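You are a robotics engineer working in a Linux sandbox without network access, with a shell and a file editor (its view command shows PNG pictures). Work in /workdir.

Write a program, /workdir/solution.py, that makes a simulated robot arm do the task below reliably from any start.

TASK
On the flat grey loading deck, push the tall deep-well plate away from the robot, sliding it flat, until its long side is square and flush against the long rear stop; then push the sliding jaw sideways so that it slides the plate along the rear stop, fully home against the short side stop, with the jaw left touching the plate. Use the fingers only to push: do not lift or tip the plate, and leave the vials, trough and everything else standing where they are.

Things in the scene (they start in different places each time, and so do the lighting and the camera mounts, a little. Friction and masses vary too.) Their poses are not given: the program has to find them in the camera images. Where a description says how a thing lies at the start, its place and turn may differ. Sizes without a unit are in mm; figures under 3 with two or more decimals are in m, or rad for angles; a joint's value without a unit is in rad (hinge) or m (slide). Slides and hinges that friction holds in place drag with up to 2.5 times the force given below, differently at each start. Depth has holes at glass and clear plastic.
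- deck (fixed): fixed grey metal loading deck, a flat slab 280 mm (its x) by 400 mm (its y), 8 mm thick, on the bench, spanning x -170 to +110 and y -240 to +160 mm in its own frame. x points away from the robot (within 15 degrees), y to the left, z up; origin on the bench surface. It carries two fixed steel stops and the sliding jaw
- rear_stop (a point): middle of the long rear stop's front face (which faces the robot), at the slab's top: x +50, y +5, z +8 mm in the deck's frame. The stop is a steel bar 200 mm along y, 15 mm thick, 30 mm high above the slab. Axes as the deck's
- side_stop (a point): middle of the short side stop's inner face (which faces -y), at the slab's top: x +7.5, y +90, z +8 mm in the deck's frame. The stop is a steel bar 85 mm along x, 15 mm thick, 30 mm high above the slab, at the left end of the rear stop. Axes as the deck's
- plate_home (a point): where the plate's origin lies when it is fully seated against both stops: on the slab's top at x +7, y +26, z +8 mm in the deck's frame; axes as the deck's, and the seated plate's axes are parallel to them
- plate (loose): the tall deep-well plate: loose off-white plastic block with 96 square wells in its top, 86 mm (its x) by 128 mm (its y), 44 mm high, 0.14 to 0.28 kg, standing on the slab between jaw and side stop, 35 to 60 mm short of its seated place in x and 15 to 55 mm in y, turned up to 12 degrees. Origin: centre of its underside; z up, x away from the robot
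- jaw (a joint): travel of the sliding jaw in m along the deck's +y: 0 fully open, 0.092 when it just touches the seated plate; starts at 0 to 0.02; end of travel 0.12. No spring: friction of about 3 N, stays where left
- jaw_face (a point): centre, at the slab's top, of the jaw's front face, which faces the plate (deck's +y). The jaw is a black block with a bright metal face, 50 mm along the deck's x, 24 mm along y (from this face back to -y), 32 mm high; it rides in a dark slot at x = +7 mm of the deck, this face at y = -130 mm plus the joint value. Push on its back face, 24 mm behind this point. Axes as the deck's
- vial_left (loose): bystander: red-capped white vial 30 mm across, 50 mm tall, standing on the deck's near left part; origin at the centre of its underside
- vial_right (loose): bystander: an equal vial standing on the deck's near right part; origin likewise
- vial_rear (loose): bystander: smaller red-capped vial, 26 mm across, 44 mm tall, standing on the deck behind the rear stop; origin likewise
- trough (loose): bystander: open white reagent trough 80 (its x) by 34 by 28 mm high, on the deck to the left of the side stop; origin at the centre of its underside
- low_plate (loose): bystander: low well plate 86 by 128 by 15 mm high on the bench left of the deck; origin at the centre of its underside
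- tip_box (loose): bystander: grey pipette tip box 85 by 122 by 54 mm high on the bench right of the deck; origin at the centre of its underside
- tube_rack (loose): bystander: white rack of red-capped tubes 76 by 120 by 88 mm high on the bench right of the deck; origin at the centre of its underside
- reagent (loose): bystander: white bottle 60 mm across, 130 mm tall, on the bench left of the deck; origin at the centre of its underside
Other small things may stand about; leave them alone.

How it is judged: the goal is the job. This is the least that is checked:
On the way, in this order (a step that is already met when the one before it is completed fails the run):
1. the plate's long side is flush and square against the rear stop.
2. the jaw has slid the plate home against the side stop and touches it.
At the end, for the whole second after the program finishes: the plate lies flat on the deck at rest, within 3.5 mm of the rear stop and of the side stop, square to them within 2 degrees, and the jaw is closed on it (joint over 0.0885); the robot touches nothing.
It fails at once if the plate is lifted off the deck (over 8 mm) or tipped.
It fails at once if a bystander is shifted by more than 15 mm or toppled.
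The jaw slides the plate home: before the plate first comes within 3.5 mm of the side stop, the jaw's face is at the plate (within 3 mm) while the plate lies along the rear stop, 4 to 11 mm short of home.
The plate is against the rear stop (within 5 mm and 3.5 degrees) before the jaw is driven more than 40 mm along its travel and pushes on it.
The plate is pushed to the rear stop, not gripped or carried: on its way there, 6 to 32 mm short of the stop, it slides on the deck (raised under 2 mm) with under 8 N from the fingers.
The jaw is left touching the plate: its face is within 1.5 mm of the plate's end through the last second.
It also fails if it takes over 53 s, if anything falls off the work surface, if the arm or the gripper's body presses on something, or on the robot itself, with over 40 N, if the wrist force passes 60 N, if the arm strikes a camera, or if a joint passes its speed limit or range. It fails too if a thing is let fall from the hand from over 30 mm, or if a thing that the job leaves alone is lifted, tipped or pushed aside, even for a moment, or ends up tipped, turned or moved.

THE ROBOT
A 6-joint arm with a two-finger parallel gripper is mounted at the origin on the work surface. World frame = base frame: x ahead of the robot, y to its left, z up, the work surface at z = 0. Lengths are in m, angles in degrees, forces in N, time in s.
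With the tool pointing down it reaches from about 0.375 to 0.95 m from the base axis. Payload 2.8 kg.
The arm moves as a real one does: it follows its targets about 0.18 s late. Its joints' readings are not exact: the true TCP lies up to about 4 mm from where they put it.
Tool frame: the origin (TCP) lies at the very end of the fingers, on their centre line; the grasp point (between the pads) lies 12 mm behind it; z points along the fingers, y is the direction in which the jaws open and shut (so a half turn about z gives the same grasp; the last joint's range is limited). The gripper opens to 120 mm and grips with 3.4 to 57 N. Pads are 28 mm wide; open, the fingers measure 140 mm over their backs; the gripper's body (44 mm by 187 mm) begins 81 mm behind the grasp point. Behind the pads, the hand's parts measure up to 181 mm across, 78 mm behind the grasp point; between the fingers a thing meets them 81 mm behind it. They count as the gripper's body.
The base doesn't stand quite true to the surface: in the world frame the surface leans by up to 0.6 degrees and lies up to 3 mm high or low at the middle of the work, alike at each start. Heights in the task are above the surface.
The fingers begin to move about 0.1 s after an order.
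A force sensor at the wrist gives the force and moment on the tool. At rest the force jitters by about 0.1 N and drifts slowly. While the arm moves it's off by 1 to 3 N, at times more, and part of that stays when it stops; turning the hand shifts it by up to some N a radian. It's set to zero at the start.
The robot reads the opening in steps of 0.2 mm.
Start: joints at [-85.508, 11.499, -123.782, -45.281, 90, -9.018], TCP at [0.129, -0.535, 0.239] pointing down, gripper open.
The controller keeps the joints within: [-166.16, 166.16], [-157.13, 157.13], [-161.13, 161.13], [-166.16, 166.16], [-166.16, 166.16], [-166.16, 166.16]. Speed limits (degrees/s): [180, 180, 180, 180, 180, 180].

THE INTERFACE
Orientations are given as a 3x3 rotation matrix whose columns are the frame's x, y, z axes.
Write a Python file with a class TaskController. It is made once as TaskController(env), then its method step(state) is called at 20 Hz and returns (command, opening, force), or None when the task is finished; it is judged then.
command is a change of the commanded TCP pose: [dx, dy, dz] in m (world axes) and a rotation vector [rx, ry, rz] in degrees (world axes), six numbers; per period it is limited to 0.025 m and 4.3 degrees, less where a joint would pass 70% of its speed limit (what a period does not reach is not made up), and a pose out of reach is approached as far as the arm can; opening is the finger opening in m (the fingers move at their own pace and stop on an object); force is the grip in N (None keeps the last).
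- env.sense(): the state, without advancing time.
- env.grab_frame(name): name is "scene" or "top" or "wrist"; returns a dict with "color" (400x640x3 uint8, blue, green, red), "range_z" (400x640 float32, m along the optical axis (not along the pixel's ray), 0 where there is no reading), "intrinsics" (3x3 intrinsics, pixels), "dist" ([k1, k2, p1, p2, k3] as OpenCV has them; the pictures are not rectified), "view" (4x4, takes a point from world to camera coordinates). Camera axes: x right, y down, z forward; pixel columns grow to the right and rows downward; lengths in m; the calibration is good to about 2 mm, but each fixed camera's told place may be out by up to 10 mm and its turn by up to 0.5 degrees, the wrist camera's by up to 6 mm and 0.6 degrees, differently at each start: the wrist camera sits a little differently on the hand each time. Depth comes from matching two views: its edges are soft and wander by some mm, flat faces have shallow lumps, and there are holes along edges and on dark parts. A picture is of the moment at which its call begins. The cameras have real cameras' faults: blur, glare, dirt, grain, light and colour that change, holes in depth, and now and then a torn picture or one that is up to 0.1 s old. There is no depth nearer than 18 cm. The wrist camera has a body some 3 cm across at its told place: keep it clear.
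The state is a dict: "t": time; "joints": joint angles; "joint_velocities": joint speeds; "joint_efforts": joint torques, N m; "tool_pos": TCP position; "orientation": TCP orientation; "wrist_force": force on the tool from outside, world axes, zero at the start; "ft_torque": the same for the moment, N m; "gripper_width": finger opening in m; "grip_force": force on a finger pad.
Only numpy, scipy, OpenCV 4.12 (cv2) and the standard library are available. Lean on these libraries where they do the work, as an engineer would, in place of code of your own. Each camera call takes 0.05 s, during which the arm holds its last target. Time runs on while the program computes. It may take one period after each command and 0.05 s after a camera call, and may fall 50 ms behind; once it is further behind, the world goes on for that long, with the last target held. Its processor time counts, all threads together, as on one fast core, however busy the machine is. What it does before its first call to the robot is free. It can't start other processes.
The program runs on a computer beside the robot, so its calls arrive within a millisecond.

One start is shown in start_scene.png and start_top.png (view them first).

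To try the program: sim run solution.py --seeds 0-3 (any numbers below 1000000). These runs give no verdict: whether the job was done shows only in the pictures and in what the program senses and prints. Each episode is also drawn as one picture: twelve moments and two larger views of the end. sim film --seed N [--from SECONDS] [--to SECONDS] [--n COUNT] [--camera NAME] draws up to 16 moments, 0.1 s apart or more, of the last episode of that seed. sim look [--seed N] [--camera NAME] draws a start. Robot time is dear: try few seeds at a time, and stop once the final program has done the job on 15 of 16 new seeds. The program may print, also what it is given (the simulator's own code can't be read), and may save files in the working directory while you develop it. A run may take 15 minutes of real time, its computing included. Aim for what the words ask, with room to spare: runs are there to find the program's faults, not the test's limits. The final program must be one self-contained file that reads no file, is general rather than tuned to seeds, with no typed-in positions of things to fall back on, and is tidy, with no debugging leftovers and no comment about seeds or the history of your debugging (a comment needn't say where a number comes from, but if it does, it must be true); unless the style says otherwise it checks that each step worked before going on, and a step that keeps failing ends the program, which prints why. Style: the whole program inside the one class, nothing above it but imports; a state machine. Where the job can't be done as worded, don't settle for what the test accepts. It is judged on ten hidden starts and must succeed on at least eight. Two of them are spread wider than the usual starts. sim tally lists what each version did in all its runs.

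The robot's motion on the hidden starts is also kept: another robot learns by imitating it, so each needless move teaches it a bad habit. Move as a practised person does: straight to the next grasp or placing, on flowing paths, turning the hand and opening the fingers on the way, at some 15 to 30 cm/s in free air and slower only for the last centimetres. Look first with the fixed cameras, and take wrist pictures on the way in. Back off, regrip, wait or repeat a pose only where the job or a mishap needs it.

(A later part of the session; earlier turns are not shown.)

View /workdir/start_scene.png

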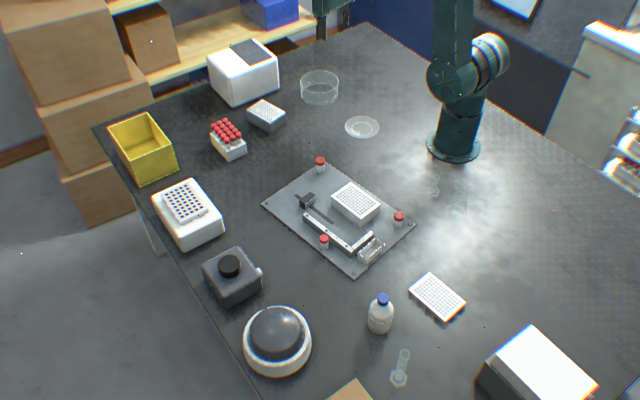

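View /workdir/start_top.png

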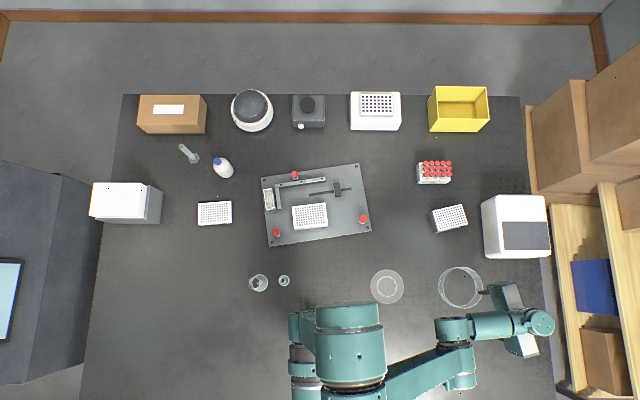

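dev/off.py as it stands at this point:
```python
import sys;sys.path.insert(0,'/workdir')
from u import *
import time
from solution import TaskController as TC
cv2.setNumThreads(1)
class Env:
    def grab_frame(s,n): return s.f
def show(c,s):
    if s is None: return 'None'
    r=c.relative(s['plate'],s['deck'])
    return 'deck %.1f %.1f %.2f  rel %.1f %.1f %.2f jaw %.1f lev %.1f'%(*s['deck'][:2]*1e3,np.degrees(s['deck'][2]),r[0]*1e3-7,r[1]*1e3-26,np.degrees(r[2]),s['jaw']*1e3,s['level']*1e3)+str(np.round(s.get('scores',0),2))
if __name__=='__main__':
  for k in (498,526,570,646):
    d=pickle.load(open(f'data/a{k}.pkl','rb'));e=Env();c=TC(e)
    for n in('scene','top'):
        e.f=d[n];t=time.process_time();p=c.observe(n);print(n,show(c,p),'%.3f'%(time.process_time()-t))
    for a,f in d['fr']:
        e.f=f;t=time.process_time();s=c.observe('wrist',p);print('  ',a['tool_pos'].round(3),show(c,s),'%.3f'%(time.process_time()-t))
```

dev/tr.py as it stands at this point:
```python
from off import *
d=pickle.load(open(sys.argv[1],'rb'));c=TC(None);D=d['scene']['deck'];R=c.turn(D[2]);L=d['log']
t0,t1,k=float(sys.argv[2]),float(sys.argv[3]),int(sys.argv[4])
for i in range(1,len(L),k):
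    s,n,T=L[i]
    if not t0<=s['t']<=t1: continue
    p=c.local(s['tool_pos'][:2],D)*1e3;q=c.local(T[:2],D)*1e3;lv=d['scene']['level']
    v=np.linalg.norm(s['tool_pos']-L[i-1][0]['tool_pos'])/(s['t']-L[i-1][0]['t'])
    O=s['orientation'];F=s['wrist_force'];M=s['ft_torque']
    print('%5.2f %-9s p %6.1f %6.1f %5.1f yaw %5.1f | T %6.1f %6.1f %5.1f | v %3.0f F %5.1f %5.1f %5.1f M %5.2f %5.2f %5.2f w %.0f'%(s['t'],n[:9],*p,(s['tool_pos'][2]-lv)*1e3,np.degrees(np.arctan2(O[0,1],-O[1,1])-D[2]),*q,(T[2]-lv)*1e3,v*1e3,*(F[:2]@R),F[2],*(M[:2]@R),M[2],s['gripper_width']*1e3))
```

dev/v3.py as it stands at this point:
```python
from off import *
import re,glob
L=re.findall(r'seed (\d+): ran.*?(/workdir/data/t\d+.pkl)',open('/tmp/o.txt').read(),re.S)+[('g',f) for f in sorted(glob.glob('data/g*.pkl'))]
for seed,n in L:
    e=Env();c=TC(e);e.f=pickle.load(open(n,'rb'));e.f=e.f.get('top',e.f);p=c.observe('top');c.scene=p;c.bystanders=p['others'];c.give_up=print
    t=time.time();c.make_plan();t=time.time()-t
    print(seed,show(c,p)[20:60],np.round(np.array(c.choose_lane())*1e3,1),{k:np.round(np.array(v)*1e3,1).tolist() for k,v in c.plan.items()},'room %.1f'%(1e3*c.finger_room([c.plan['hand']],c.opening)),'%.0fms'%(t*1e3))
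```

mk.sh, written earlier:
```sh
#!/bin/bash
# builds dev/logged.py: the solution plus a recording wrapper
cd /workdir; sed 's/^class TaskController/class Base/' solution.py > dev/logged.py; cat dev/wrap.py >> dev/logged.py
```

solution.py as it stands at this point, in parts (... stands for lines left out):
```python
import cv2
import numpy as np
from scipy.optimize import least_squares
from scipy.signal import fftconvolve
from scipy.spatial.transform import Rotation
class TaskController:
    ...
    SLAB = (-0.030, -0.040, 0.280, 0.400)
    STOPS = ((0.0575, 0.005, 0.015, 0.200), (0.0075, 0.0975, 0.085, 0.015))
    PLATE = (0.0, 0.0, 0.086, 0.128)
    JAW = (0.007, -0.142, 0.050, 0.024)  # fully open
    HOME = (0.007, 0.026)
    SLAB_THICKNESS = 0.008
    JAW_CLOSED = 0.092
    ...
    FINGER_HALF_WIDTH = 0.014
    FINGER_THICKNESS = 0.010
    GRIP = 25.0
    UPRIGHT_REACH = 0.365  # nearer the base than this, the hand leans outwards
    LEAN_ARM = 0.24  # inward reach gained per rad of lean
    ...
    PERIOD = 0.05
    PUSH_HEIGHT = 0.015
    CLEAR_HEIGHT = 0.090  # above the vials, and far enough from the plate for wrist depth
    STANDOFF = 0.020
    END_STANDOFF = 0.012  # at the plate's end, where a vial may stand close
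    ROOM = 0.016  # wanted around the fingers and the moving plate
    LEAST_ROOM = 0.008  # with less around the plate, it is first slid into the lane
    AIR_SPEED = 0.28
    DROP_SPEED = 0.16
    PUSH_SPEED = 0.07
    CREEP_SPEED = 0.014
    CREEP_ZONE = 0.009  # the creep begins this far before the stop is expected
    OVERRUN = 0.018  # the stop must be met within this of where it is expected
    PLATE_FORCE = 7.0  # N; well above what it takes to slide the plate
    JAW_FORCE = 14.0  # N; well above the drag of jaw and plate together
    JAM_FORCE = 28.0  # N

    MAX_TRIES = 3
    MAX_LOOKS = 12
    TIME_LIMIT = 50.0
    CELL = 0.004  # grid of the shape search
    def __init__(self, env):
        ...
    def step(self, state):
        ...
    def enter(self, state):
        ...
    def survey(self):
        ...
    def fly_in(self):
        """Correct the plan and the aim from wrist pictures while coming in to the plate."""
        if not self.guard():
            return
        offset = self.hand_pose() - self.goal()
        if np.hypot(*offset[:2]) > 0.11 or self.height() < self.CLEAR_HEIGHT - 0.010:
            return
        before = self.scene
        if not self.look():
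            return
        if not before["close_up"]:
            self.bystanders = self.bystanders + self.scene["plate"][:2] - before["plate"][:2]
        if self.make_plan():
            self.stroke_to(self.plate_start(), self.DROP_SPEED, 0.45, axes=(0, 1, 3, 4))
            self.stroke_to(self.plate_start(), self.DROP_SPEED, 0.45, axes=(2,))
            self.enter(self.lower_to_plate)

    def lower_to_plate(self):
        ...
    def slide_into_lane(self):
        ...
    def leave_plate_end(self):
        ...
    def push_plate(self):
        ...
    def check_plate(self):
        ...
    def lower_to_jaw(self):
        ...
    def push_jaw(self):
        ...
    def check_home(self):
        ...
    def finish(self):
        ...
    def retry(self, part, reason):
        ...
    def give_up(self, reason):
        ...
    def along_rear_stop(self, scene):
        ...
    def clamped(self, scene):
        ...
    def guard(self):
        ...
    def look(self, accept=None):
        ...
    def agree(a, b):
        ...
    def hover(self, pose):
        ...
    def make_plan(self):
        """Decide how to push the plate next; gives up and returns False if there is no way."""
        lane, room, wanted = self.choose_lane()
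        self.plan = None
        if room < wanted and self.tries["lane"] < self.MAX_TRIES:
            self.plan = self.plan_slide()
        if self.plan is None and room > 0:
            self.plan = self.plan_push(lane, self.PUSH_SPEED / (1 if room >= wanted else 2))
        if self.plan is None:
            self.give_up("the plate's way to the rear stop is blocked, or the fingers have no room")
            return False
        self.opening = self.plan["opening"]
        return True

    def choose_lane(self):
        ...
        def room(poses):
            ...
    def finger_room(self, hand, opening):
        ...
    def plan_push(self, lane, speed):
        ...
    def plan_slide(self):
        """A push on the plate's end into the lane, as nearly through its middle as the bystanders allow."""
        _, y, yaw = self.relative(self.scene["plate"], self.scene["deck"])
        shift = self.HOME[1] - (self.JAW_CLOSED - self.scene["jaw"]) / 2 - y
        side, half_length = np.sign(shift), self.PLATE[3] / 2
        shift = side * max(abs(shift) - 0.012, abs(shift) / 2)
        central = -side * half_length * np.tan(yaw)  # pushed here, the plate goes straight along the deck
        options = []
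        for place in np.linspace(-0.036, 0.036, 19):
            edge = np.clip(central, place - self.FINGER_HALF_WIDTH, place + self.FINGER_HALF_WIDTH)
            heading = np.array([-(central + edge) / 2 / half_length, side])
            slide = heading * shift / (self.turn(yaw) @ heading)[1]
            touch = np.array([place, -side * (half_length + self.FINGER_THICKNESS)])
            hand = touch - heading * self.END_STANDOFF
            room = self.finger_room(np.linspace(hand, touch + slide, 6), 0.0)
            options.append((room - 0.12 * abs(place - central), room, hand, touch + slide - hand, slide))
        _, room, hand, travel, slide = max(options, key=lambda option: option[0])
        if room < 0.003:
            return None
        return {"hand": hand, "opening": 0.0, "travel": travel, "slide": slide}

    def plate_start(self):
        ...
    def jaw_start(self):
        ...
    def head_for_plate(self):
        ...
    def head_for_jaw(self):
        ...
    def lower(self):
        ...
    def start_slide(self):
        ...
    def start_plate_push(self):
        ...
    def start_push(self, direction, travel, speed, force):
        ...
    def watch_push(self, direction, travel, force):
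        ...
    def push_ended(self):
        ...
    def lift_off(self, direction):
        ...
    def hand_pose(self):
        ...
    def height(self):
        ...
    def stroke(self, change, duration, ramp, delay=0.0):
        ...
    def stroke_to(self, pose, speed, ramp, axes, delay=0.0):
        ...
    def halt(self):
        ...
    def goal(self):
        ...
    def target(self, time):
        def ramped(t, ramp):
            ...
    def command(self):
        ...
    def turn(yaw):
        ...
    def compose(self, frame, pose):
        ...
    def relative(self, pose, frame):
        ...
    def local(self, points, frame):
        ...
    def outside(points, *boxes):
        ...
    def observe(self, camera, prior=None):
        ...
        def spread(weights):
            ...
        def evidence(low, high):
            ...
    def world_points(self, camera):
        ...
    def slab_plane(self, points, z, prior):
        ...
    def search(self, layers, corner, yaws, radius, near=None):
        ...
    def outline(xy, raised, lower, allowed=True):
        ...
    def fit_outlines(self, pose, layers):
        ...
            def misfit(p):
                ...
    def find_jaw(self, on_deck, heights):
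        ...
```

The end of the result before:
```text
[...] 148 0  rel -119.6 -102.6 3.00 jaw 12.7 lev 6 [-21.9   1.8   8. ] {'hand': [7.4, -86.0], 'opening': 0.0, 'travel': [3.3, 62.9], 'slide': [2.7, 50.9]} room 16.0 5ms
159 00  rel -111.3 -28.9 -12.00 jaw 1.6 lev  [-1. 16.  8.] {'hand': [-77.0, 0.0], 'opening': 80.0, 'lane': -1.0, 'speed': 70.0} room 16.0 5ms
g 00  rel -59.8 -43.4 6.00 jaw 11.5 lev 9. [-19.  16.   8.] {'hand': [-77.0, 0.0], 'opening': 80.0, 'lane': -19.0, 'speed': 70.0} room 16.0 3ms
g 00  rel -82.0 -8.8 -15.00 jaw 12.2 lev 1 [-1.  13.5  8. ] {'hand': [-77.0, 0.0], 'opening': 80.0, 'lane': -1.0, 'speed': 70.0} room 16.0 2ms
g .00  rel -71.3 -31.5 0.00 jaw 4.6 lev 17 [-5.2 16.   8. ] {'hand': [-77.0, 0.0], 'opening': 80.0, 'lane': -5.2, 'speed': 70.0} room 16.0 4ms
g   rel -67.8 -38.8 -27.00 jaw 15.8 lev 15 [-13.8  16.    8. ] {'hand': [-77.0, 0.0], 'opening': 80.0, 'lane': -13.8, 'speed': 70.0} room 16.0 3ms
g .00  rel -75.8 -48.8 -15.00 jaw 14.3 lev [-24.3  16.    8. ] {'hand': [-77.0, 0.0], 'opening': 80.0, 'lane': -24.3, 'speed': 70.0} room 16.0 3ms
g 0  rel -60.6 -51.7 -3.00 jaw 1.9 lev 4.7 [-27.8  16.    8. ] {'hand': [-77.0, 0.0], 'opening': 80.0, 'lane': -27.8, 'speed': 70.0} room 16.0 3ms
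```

```bash
cd /workdir; python3 - <<'E'
s=open('solution.py').read()
a="""        if self.plan is None and room > 0:
            self.plan = self.plan_push(lane, self.PUSH_SPEED / (1 if room >= wanted else 2))
"""
b="""        if self.plan is None and (room > min(wanted, 0) or not self.scene["close_up"]):
            tight = room < self.LEAST_ROOM / 2
            self.plan = self.plan_push(lane, self.PUSH_SPEED / 2 if tight else self.PUSH_SPEED)
"""
assert a in s
open('solution.py','w').write(s.replace(a,b))
E
dev/mk.sh; sim run dev/logged.py --seeds 101,130,133,141
```

```text
seed 101: ran (16.78 s, 0.13 s of it while the program computed)
  peaks (forces smoothed over 0.04 s; joint_speed as a share of its limit): {'wrist_N': 22.4, 'joint_speed': 0.25}
  printed:
       0.00 top z237 deck 538.0 -94.0 3.00 | plate -86.9 -97.9 -9.00 jaw 20.5 lev 4.5 (120ms)
       plan [-31.5 -11.6   8. ] {'hand': [13.9, -86.0], 'opening': 0.0, 'travel': [-9.7, 61.5], 'slide': [-7.8, 49.5]}
    0.00 fly_in 
       1.73 wrist z237 deck 527.0 -86.1 3.40 | plate -83.8 -101.1 -8.37 jaw 17.6 lev 9.4 (104ms)
       1.93 wrist z223 deck 527.1 -87.0 3.34 | plate -83.4 -101.0 -8.22 jaw 17.9 lev 9.2 (39ms)
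       plan [-34.1 -11.6   8. ] {'hand': [9.7, -86.0], 'opening': 0.0, 'travel': [-9.2, 63.4], 'slide': [-7.4, 51.4]}
    1.93 lower_to_plate 
    2.98 slide_into_lane 
    4.33 leave_plate_end 
       plan [-22.1  16.    8. ] {'hand': [-77.0, 0.0], 'opening': 80.0, 'lane': -22.1, 'speed': 70.0}
    5.13 fly_in 
       5.58 wrist z102 deck 528.7 -88.5 3.30 | plate -85.9 -49.5 -7.73 jaw 19.7 lev 9.0 (44ms)
       5.73 wrist z101 deck 528.9 -88.4 3.30 | plate -86.1 -49.0 -7.67 jaw 20.1 lev 9.0 (39ms)
       plan [-23.5  16.    8. ] {'hand': [-77.0, 0.0], 'opening': 80.0, 'lane': -23.5, 'speed': 70.0}
    5.73 lower_to_plate 
    6.53 push_plate 
    9.43 check_plate short -3.3 F 10.3 seated True h 15.8
       10.43 wrist z90 deck 529.5 -89.8 3.38 | plate 0.9 -47.9 -0.11 jaw 21.5 lev 9.0 (40ms)
    10.43 lower_to_jaw 
    11.48 push_jaw 
    14.18 check_home short 0.4 F 14.9 seated True h 15.4
       15.23 wrist z99 deck 529.0 -90.0 3.40 | plate 0.6 -0.7 0.04 jaw 91.8 lev 9.1 (50ms)
    Done: plate seen at (0.6, -0.7) mm and 0.0 deg from home, jaw at 91.8 mm.
    15.23 finish 
    /workdir/data/r538_-93.pkl j3 min -154.2 open 0.080
seed 130: ran (17.97 s, 0.07 s of it while the program computed)
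  peaks (forces smoothed over 0.04 s; joint_speed as a share of its limit): {'wrist_N': 20.01, 'joint_speed': 0.26}
  printed:
       0.00 top z237 deck 562.0 -34.0 -3.00 | plate -108.3 -3.3 18.00 jaw 11.0 lev 4.6 (121ms)
       plan [-4.6  5.3  8. ] {'hand': [31.9, 86.0], 'opening': 0.0, 'travel': [-11.7, -36.0], 'slide': [-7.8, -24.0]}
    0.00 fly_in 
       2.73 wrist z235 deck 556.8 -47.4 -1.78 | plate -106.1 0.3 17.17 jaw 16.1 lev 4.7 (97ms)
       2.88 wrist z221 deck 557.5 -47.8 -1.79 | plate -105.9 0.3 17.49 jaw 15.6 lev 4.7 (37ms)
       plan [-4.2  3.1  8. ] {'hand': [35.8, 86.0], 'opening': 0.0, 'travel': [-11.7, -37.3], 'slide': [-8.0, -25.3]}
    2.88 lower_to_plate 
    3.92 slide_into_lane 
    4.92 leave_plate_end 
       plan [-1. 16.  8.] {'hand': [-77.0, 0.0], 'opening': 80.0, 'lane': -1.0, 'speed': 70.0}
    5.72 fly_in 
       6.28 wrist z97 deck 558.2 -48.1 -1.69 | plate -106.2 -32.0 16.42 jaw 16.1 lev 5.2 (38ms)
       6.42 wrist z96 deck 557.9 -47.9 -1.77 | plate -106.6 -32.0 16.61 jaw 16.2 lev 5.3 (35ms)
       plan [-7.3 16.   8. ] {'hand': [-77.0, 0.0], 'opening': 80.0, 'lane': -7.3, 'speed': 70.0}
    6.42 lower_to_plate 
    7.28 push_plate 
    10.12 check_plate short 0.5 F 8.3 seated True h 15.9
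       11.12 wrist z88 deck 555.0 -48.2 -1.82 | plate 0.6 -30.2 0.22 jaw 15.6 lev 5.1 (35ms)
    11.12 lower_to_jaw 
    12.22 push_jaw 
    15.38 check_home short -4.1 F 15.0 seated True h 14.7
       16.43 wrist z95 deck 554.0 -48.4 -1.76 | plate 0.7 -0.3 -0.04 jaw 92.6 lev 5.0 (36ms)
    Done: plate seen at (0.7, -0.3) mm and -0.0 deg from home, jaw at 92.6 mm.
    16.43 finish 
    /workdir/data/r562_-33.pkl j3 min -154.5 open 0.080
seed 133: ran (16.97 s, 0.07 s of it while the program computed)
  peaks (forces smoothed over 0.04 s; joint_speed as a share of its limit): {'wrist_N': 20.97, 'joint_speed': 0.26}
  printed:
       0.00 top z237 deck 558.0 -78.0 0.00 | plate -107.0 -118.0 0.00 jaw 15.8 lev 18.8 (114ms)
       plan [-36.2 -11.3   8. ] {'hand': [29.3, -86.0], 'opening': 0.0, 'travel': [-8.7, 79.9], 'slide': [-7.4, 67.9]}
    0.00 fly_in 
       1.82 wrist z234 deck 552.8 -78.5 2.37 | plate -109.7 -118.8 -0.24 jaw 9.9 lev 9.0 (90ms)
       1.97 wrist z220 deck 552.6 -78.1 2.31 | plate -109.3 -118.7 0.32 jaw 10.2 lev 8.9 (36ms)
       plan [-41.8 -11.2   8. ] {'hand': [24.9, -86.0], 'opening': 0.0, 'travel': [-5.9, 77.9], 'slide': [-5.0, 65.9]}
    1.97 lower_to_plate 
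    2.97 slide_into_lane 
    4.52 leave_plate_end 
       plan [-27.  16.   8.] {'hand': [-77.0, 0.0], 'opening': 80.0, 'lane': -27.0, 'speed': 70.0}
    5.27 fly_in 
       5.82 wrist z103 deck 553.3 -75.9 2.43 | plate -128.2 -60.2 10.63 jaw 10.7 lev 9.0 (43ms)
       5.97 wrist z102 deck 555.3 -76.1 2.12 | plate -129.9 -60.4 10.88 jaw 10.8 lev 9.2 (39ms)
       plan [-33.9  16.    8. ] {'hand': [-77.0, 0.0], 'opening': 80.0, 'lane': -33.9, 'speed': 70.0}
    5.97 lower_to_plate 
    6.97 push_plate 
    9.57 check_plate short 9.3 F 9.3 seated True h 16.1
       10.57 wrist z90 deck 551.2 -78.2 2.39 | plate 0.2 -55.8 -0.18 jaw 13.1 lev 8.4 (38ms)
    10.57 lower_to_jaw 
    11.62 push_jaw 
    14.37 check_home short 0.6 F 14.6 seated True h 15.3
       15.42 wrist z99 deck 551.3 -78.0 2.36 | plate -0.0 -0.5 -0.01 jaw 92.5 lev 8.1 (46ms)
    Done: plate seen at (-0.0, -0.5) mm and -0.0 deg from home, jaw at 92.5 mm.
    15.42 finish 
    /workdir/data/r558_-78.pkl j3 min -155.5 open 0.080
seed 141: ran (18.21 s, 0.06 s of it while the program computed)
  peaks (forces smoothed over 0.04 s; joint_speed as a share of its limit): {'wrist_N': 24.22, 'joint_speed': 0.2}
  printed:
       0.00 top z237 deck 642.0 -2.0 -9.00 | plate -108.9 -98.8 0.00 jaw 10.8 lev 7.0 (102ms)
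       plan [-22.9   1.9   8. ] {'hand': [38.1, -86.0], 'opening': 0.0, 'travel': [-10.0, 58.2], 'slide': [-7.9, 46.2]}
    0.00 fly_in 
       2.21 wrist z236 deck 640.1 7.8 -8.85 | plate -109.2 -101.1 2.02 jaw 9.2 lev 10.7 (78ms)
       2.36 wrist z224 deck 640.4 7.2 -8.84 | plate -109.4 -101.1 1.73 jaw 9.5 lev 10.6 (33ms)
       plan [-27.4   0.9   8. ] {'hand': [33.5, -86.0], 'opening': 0.0, 'travel': [-7.5, 60.0], 'slide': [-6.0, 48.0]}
    2.36 lower_to_plate 
    3.41 slide_into_lane 
    4.71 leave_plate_end 
       plan [-27.4  16.    8. ] {'hand': [-77.0, 0.0], 'opening': 80.0, 'lane': -27.4, 'speed': 70.0}
    5.46 fly_in 
       6.01 wrist z103 deck 641.4 5.9 -8.84 | plate -123.6 -56.5 5.55 jaw 11.3 lev 10.0 (39ms)
       6.16 wrist z103 deck 642.3 6.0 -8.85 | plate -124.3 -56.2 5.58 jaw 12.2 lev 9.8 (40ms)
       plan [-29.2  16.    8. ] {'hand': [-77.0, 0.0], 'opening': 80.0, 'lane': -29.2, 'speed': 70.0}
    6.16 lower_to_plate 
    7.11 push_plate 
    10.51 check_plate short -3.4 F 10.5 seated True h 15.9
       11.51 wrist z91 deck 641.9 5.1 -8.83 | plate 0.9 -53.2 0.07 jaw 13.0 lev 10.1 (36ms)
    11.51 lower_to_jaw 
    12.56 push_jaw 
    15.61 check_home short -1.3 F 14.9 seated True h 16.0
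       16.66 wrist z97 deck 641.7 5.5 -8.79 | plate 0.8 -0.8 -0.04 jaw 91.8 lev 10.4 (51ms)
    Done: plate seen at (0.8, -0.8) mm and -0.0 deg from home, jaw at 91.8 mm.
    16.66 finish 
    /workdir/data/r642_-2.pkl j3 min -145.7 open 0.080
seed 101 drawn, picture: /workdir/pics/film_41_101.png
seed 130 drawn, picture: /workdir/pics/film_41_130.png
seed 133 drawn, picture: /workdir/pics/film_41_133.png
seed 141 drawn, picture: /workdir/pics/film_41_141.png
4 run
```

```bash
cd /workdir; sim film --seed 141 --from 3.1 --to 8.6 --n 12 --camera wrist; cat > dev/re.py <<'E'
from off import *
import glob,solution
from scipy.optimize import least_squares as ls
G=[]
def spy(*a,**k):
    r=ls(*a,**k);G.append(r.x[3] if len(r.x)>3 else 0);return r
solution.least_squares=spy
class T(TC):
    def search(s,*a,**k):
        r=super().search(*a,**k);s.sc.append(r[1]);return r
for n in sys.argv[1:]:
    d=pickle.load(open(n,'rb'));e=Env();c=T(e);print(n)
    for (t,cam,prior,r),(_,f) in zip(d['obs'],d['frames']):
        e.f=f;c.sc=[];G.clear();s=c.observe(cam,prior);print('  %5.2f'%t,show(c,s)[:-3],np.round(c.sc,2),np.round(np.array(G[1::2])*1e3,1))
E
mv dev/re.py dev/redo.py; python3 dev/redo.py data/r558_-78.pkl data/r642_-2.pkl data/r562_-33.pkl; python3 dev/tr.py data/r558_-78.pkl 2.4 7.6 3
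```

View /workdir/pics/part_2_141.png

```text
picture: /workdir/pics/part_2_141.png
data/r558_-78.pkl
   0.00 deck 558.0 -78.0 0.00  rel -107.0 -118.0 0.00 jaw 15.8 lev 18 [0.56 0.72] []
   1.82 deck 552.8 -78.5 2.37  rel -109.7 -118.8 -0.24 jaw 9.9 lev 9 [0.62 0.77] [-0.2 -0.8]
   1.97 deck 552.6 -78.1 2.31  rel -109.3 -118.7 0.32 jaw 10.2 lev 8 [0.62 0.71] [-0.3 -0.8]
   5.82 deck 553.3 -75.9 2.43  rel -128.2 -60.2 10.63 jaw 10.7 lev 9 [0.35 0.57] [ 0.3 -0.4]
   5.97 deck 555.3 -76.1 2.12  rel -129.9 -60.4 10.88 jaw 10.8 lev 9 [0.31 0.6 ] [ 0.2 -0.8]
  10.57 deck 551.2 -78.2 2.39  rel 0.2 -55.8 -0.18 jaw 13.1 lev 8 [0.57 0.78] [-0.2 -0.5]
  15.42 deck 551.3 -78.0 2.36  rel -0.0 -0.5 -0.01 jaw 92.5 lev 8 [0.53 0.67] [-0.4 -0.6]
data/r642_-2.pkl
   0.00 deck 642.0 -2.0 -9.00  rel -108.9 -98.8 0.00 jaw 10.8 lev 7 [0.6  0.75] []
   2.21 deck 640.1 7.8 -8.85  rel -109.2 -101.1 2.02 jaw 9.2 lev 10 [0.66 0.75] [-0.8 -1. ]
   2.36 deck 640.4 7.2 -8.84  rel -109.4 -101.1 1.73 jaw 9.5 lev 10 [0.68 0.73] [-0.8 -1.1]
   6.01 deck 641.4 5.9 -8.84  rel -123.6 -56.5 5.55 jaw 11.3 lev 10 [0.4  0.57] [-0.5 -0.8]
   6.16 deck 642.3 6.0 -8.85  rel -124.3 -56.2 5.58 jaw 12.2 lev 9 [0.33 0.63] [-0.3 -1. ]
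  11.51 deck 641.9 5.1 -8.83  rel 0.9 -53.2 0.07 jaw 13.0 lev 10 [0.64 0.78] [-0.6 -0.7]
  16.66 deck 641.7 5.5 -8.79  rel 0.8 -0.8 -0.04 jaw 91.8 lev 10 [0.57 0.74] [-0.7 -0.6]
data/r562_-33.pkl
   0.00 deck 562.0 -34.0 -3.00  rel -108.3 -3.3 18.00 jaw 11.0 lev 4 [0.56 0.69] []
   2.73 deck 556.8 -47.4 -1.78  rel -106.1 0.3 17.17 jaw 16.1 lev 4 [0.66 0.79] [-0.4 -1.1]
   2.88 deck 557.5 -47.8 -1.79  rel -105.9 0.3 17.49 jaw 15.6 lev 4 [0.73 0.76] [-0.4 -1.2]
   6.28 deck 558.2 -48.1 -1.69  rel -106.2 -32.0 16.42 jaw 16.1 lev 5 [0.51 0.57] [-0.2 -0.4]
   6.42 deck 557.9 -47.9 -1.77  rel -106.6 -32.0 16.61 jaw 16.2 lev 5 [0.4  0.61] [-0.1 -0.4]
  11.12 deck 555.0 -48.2 -1.82  rel 0.6 -30.2 0.22 jaw 15.6 lev 5 [0.61 0.8 ] [-0.1 -0.6]
  16.43 deck 554.0 -48.4 -1.76  rel 0.7 -0.3 -0.04 jaw 92.6 lev 5 [0.55 0.71] [-0.1 -0.5]
 2.52 lower_to_ p  -71.0 -180.7 126.6 yaw  -1.1 | T  -75.5 -178.4  79.8 | v 173 F   0.3   0.0   0.5 M  0.01  0.02 -0.01 w 0
 2.67 lower_to_ p  -71.0 -180.7 100.2 yaw  -0.1 | T  -75.8 -178.7  53.7 | v 178 F  -0.2   0.6   0.5 M -0.01  0.02 -0.00 w 0
 2.82 lower_to_ p  -71.1 -180.6  73.6 yaw   0.4 | T  -75.8 -178.7  31.2 | v 175 F   0.3  -0.5  -0.4 M -0.01  0.01 -0.00 w 0
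 2.97 slide_int p  -73.2 -178.9  47.7 yaw   0.5 | T  -75.8 -178.6  17.8 | v 168 F  -0.3   0.6   0.2 M -0.01  0.02 -0.01 w 0
 3.12 slide_int p  -75.2 -177.3  28.4 yaw   0.6 | T  -76.1 -175.4  14.7 | v  99 F  -0.2   0.5   0.3 M  0.00  0.01 -0.00 w 0
 3.27 slide_int p  -75.1 -177.0  19.8 yaw   0.6 | T  -76.8 -166.5  14.7 | v  42 F  -0.6  -0.4  -0.0 M  0.01  0.03 -0.00 w 0
 3.42 slide_int p  -73.4 -176.3  19.4 yaw   0.2 | T  -77.6 -156.0  14.7 | v  29 F   0.7  -0.1   1.0 M -0.08 -0.02  0.00 w 0
 3.57 slide_int p  -75.9 -164.7  17.4 yaw   0.2 | T  -78.5 -145.5  14.7 | v  79 F   0.0  -0.2   0.7 M -0.11  0.02  0.01 w 0
 3.72 slide_int p  -77.5 -152.9  16.1 yaw   0.3 | T  -79.3 -135.1  14.7 | v  80 F   0.0  -1.0   0.7 M -0.06  0.02  0.01 w 0
 3.87 slide_int p  -78.8 -141.6  15.2 yaw   0.3 | T  -80.1 -124.6  14.7 | v  75 F  -0.7  -1.3   0.3 M -0.06 -0.00  0.01 w 0
 4.02 slide_int p  -80.0 -130.7  14.5 yaw   0.3 | T  -81.0 -114.1  14.7 | v  72 F   0.3  -1.0   0.7 M -0.06  0.00  0.00 w 0
 4.17 slide_int p  -81.2 -120.0  14.0 yaw   0.3 | T  -81.7 -104.8  14.7 | v  71 F  -0.0  -1.4   0.5 M -0.05  0.01  0.01 w 0
 4.32 slide_int p  -82.2 -109.9  13.9 yaw   0.3 | T  -82.0 -101.0  14.7 | v  63 F   0.0  -0.9  -0.1 M -0.03 -0.01  0.00 w 0
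 4.47 slide_int p  -82.2 -104.0  14.9 yaw   0.3 | T  -82.0 -100.9  14.7 | v  28 F   0.1  -0.1   0.1 M -0.03  0.01 -0.00 w 0
 4.62 leave_pla p  -82.0 -102.5  15.5 yaw   0.3 | T  -81.7 -108.1  14.7 | v   4 F  -0.5  -0.4  -0.1 M -0.02  0.02  0.00 w 0
 4.77 leave_pla p  -82.1 -102.9  15.6 yaw   0.4 | T  -81.3 -113.1  15.3 | v   7 F   0.4   1.1   0.3 M  0.06 -0.02  0.01 w 0
 4.92 leave_pla p  -81.9 -109.6  16.0 yaw   0.4 | T  -81.3 -113.1  25.2 | v  44 F  -0.2  -0.5   0.0 M -0.03 -0.01 -0.01 w 0
 5.07 leave_pla p  -82.0 -112.6  21.1 yaw   0.3 | T  -81.3 -113.1  47.1 | v  59 F  -0.4  -0.5  -1.1 M  0.01  0.04 -0.01 w 0
 5.22 leave_pla p  -78.4 -115.7  39.4 yaw   0.3 | T  -81.3 -113.1  70.7 | v 150 F  -0.0  -0.1  -0.4 M  0.01  0.01 -0.00 w 0
 5.37 fly_in    p  -77.4 -116.4  62.5 yaw   0.3 | T  -83.4 -111.3  88.9 | v 153 F  -0.7   0.1   0.1 M  0.02  0.02 -0.01 w 0
 5.52 fly_in    p  -78.0 -116.1  84.3 yaw   0.3 | T  -95.2 -101.5  93.6 | v 132 F  -0.9   0.6   0.4 M -0.01 -0.01 -0.01 w 31
 5.67 fly_in    p  -86.0 -110.6  95.3 yaw   0.3 | T -117.4  -82.8  93.0 | v 110 F   0.3  -0.3   1.1 M -0.05 -0.06  0.00 w 72
 5.82 fly_in    p -107.6  -95.5  93.9 yaw   0.1 | T -142.9  -61.4  91.7 | v 167 F  -0.2  -0.8  -0.4 M -0.03 -0.00  0.00 w 80
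 6.07 lower_to_ p -142.3  -66.0  93.1 yaw   0.1 | T -177.4  -34.0  89.9 | v 181 F  -0.1   0.4   0.4 M  0.01  0.02 -0.00 w 80
 6.22 lower_to_ p -164.1  -48.2  91.7 yaw   0.3 | T -186.6  -33.6  89.8 | v 182 F  -0.1  -0.2   0.8 M  0.02 -0.00  0.01 w 80
 6.37 lower_to_ p -180.4  -37.3  90.7 yaw   2.3 | T -190.7  -39.7  87.7 | v  84 F  -0.6   1.5  -0.3 M  0.07  0.03  0.01 w 80
 6.52 lower_to_ p -185.7  -39.6  92.2 yaw   5.4 | T -193.8  -44.9  75.8 | v  46 F  -0.3   0.6   0.2 M  0.01  0.04  0.00 w 80
 6.67 lower_to_ p -188.1  -45.5  86.7 yaw   8.4 | T -194.6  -46.3  54.0 | v  77 F  -0.3  -0.0  -0.1 M -0.01  0.02  0.00 w 80
 6.82 lower_to_ p -190.2  -48.6  69.5 yaw  10.1 | T -194.6  -46.3  31.5 | v 139 F   0.1  -0.0   1.7 M -0.02  0.01 -0.01 w 80
 6.97 push_plat p -194.2  -46.9  46.0 yaw  10.5 | T -194.6  -46.3  18.1 | v 157 F  -1.0  -0.1  -0.4 M  0.02  0.04  0.00 w 80
 7.12 push_plat p -194.5  -47.0  28.1 yaw  10.6 | T -192.0  -45.6  15.0 | v 100 F  -0.4  -0.9  -0.4 M -0.01  0.01 -0.00 w 80
 7.27 push_plat p -193.5  -47.6  19.9 yaw  10.6 | T -184.0  -44.1  15.0 | v  38 F  -0.2  -0.1   0.0 M -0.00  0.02 -0.01 w 80
 7.42 push_plat p -186.4  -49.0  19.1 yaw  10.5 | T -173.6  -42.6  15.0 | v  72 F  -0.7  -0.6   1.6 M -0.04 -0.02  0.00 w 80
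 7.57 push_plat p -179.7  -44.9  14.9 yaw  10.4 | T -163.1  -41.6  15.0 | v  64 F  -0.8  -0.5   0.0 M -0.01  0.11 -0.02 w 80
```

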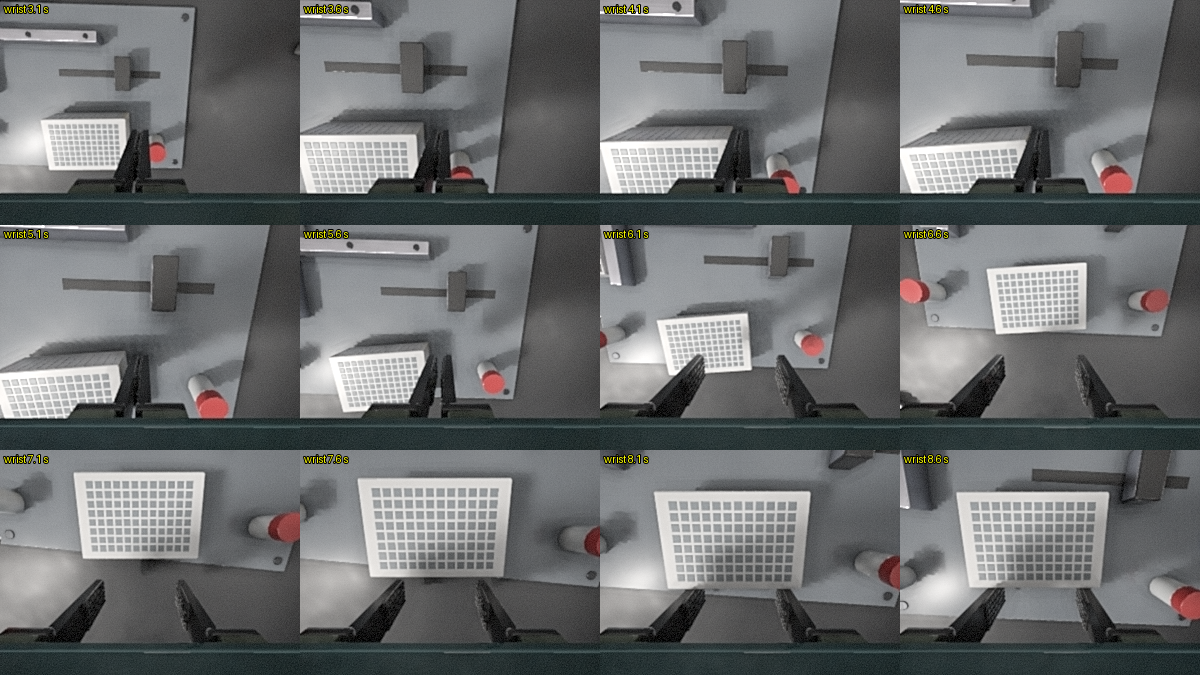

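```bash
cd /workdir; python3 - <<'E'
s=open('solution.py').read()
def rep(a,b):
    global s
    assert s.count(a)==1,a
    s=s.replace(a,b)
rep("heading = np.array([-(central + edge) / 2 / half_length, side])","heading = np.array([-edge / half_length, side])")
rep('"""A push on the plate\'s end into the lane, as nearly through its middle as the bystanders allow."""','"""A push on the plate\'s end, through its middle, as straight into the lane as the bystanders allow."""')
rep("CREEP_ZONE = 0.009","CREEP_ZONE = 0.011")
rep("""        if not before["close_up"]:
            self.bystanders =""","""        if before["close_up"]:
            self.scene["deck"] = before["deck"]  # it is fixed, and the stops may be out of view from here
        else:
            self.bystanders =""")
open('solution.py','w').write(s)
E
OMP_NUM_THREADS=1 python3 dev/v3.py | grep slide | cut -c1-200; sim run solution.py --seeds 200-207
```

```text
101 0  rel -86.9 -97.9 -9.00 jaw 20.5 lev 4. [-31.5 -11.6   8. ] {'hand': [13.9, -86.0], 'opening': 0.0, 'travel': [-9.7, 61.5], 'slide': [-7.8, 49.5]} room 16.0 4ms
114 0  rel -100.6 -112.7 0.00 jaw 20.0 lev 1 [-32.  -11.8   8. ] {'hand': [0.0, -86.0], 'opening': 0.0, 'travel': [0.0, 76.7], 'slide': [0.0, 64.7]} room 16.0 4ms
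120 00  rel -98.5 -92.8 -6.00 jaw 23.2 lev 6 [-21.2  -6.6   8. ] {'hand': [9.3, -86.0], 'opening': 0.0, 'travel': [-6.1, 58.1], 'slide': [-4.9, 46.1]} room 16.0 4ms
126 0  rel -92.9 -114.8 -6.00 jaw 10.9 lev 9 [-41.1 -10.9   8. ] {'hand': [9.3, -86.0], 'opening': 0.0, 'travel': [-7.8, 73.9], 'slide': [-6.5, 61.9]} room 16.0 4ms
129 00  rel -106.6 -90.7 3.00 jaw 18.5 lev 1 [-15.8   1.4   8. ] {'hand': [21.1, -86.0], 'opening': 0.0, 'travel': [-5.1, 54.2], 'slide': [-4.0, 42.2]} room 16.0 5ms
130 00  rel -108.3 -3.3 18.00 jaw 11.0 lev 4 [-4.6  5.3  8. ] {'hand': [31.9, 86.0], 'opening': 0.0, 'travel': [-11.7, -36.0], 'slide': [-7.8, -24.0]} room 16.0 4ms
133 0  rel -107.0 -118.0 0.00 jaw 15.8 lev 1 [-36.2 -11.3   8. ] {'hand': [30.6, -86.0], 'opening': 0.0, 'travel': [-17.5, 79.9], 'slide': [-14.8, 67.9]} room 16.0 4ms
141 0  rel -108.9 -98.8 0.00 jaw 10.8 lev 7. [-22.9   1.9   8. ] {'hand': [40.1, -86.0], 'opening': 0.0, 'travel': [-20.0, 58.2], 'slide': [-15.9, 46.2]} room 16.0 5ms
142 .00  rel -75.3 -97.4 -12.00 jaw 8.0 lev  [-40.1  -7.7   8. ] {'hand': [14.6, -86.0], 'opening': 0.0, 'travel': [-11.6, 54.4], 'slide': [-9.0, 42.4]} room 16.0 5ms
148 0  rel -119.6 -102.6 3.00 jaw 12.7 lev 6 [-21.9   1.8   8. ] {'hand': [7.4, -86.0], 'opening': 0.0, 'travel': [3.3, 62.9], 'slide': [2.7, 50.9]} room 16.0 5ms
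seed 200: ran (13.92 s, 0.17 s of it while the program computed)
  peaks (forces smoothed over 0.04 s; joint_speed as a share of its limit): {'wrist_N': 20.94, 'joint_speed': 0.25}
  printed:
    Done: plate seen at (0.8, -1.1) mm and 0.0 deg from home, jaw at 92.1 mm.
seed 201: ran (13.97 s, 0.17 s of it while the program computed)
  peaks (forces smoothed over 0.04 s; joint_speed as a share of its limit): {'wrist_N': 22.01, 'joint_speed': 0.25}
  printed:
    Done: plate seen at (0.2, -0.3) mm and -0.1 deg from home, jaw at 92.2 mm.
seed 202: ran (14.37 s, 0.17 s of it while the program computed)
  peaks (forces smoothed over 0.04 s; joint_speed as a share of its limit): {'wrist_N': 20.54, 'joint_speed': 0.26}
  printed:
    Done: plate seen at (0.7, -0.2) mm and -0.1 deg from home, jaw at 91.9 mm.
seed 203: ran (13.94 s, 0.24 s of it while the program computed)
  peaks (forces smoothed over 0.04 s; joint_speed as a share of its limit): {'wrist_N': 15.86, 'joint_speed': 0.37}
  printed:
    Done: plate seen at (0.5, -0.4) mm and -0.1 deg from home, jaw at 92.2 mm.
seed 204: ran (17.57 s, 0.23 s of it while the program computed)
  peaks (forces smoothed over 0.04 s; joint_speed as a share of its limit): {'wrist_N': 23.14, 'joint_speed': 0.21}
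  printed:
    Done: plate seen at (0.9, -0.9) mm and 0.1 deg from home, jaw at 91.9 mm.
seed 205: ran (13.56 s, 0.21 s of it while the program computed)
  peaks (forces smoothed over 0.04 s; joint_speed as a share of its limit): {'wrist_N': 17.75, 'joint_speed': 0.4}
  printed:
    Done: plate seen at (0.7, -0.6) mm and -0.1 deg from home, jaw at 92.1 mm.
seed 206: ran (14.34 s, 0.19 s of it while the program computed)
  peaks (forces smoothed over 0.04 s; joint_speed as a share of its limit): {'wrist_N': 18.67, 'joint_speed': 0.26}
  printed:
    Done: plate seen at (0.7, -0.4) mm and -0.1 deg from home, jaw at 92.0 mm.
seed 207: ran (13.41 s, 0.16 s of it while the program computed)
  peaks (forces smoothed over 0.04 s; joint_speed as a share of its limit): {'wrist_N': 16.32, 'joint_speed': 0.31}
  printed:
    Done: plate seen at (0.5, -0.4) mm and -0.1 deg from home, jaw at 92.1 mm.
seed 200 drawn, picture: /workdir/pics/film_49_200.png
seed 201 drawn, picture: /workdir/pics/film_49_201.png
seed 202 drawn, picture: /workdir/pics/film_49_202.png
seed 203 drawn, picture: /workdir/pics/film_49_203.png
seed 204 drawn, picture: /workdir/pics/film_49_204.png
seed 205 drawn, picture: /workdir/pics/film_49_205.png
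seed 206 drawn, picture: /workdir/pics/film_49_206.png
seed 207 drawn, picture: /workdir/pics/film_49_207.png
8 run
```

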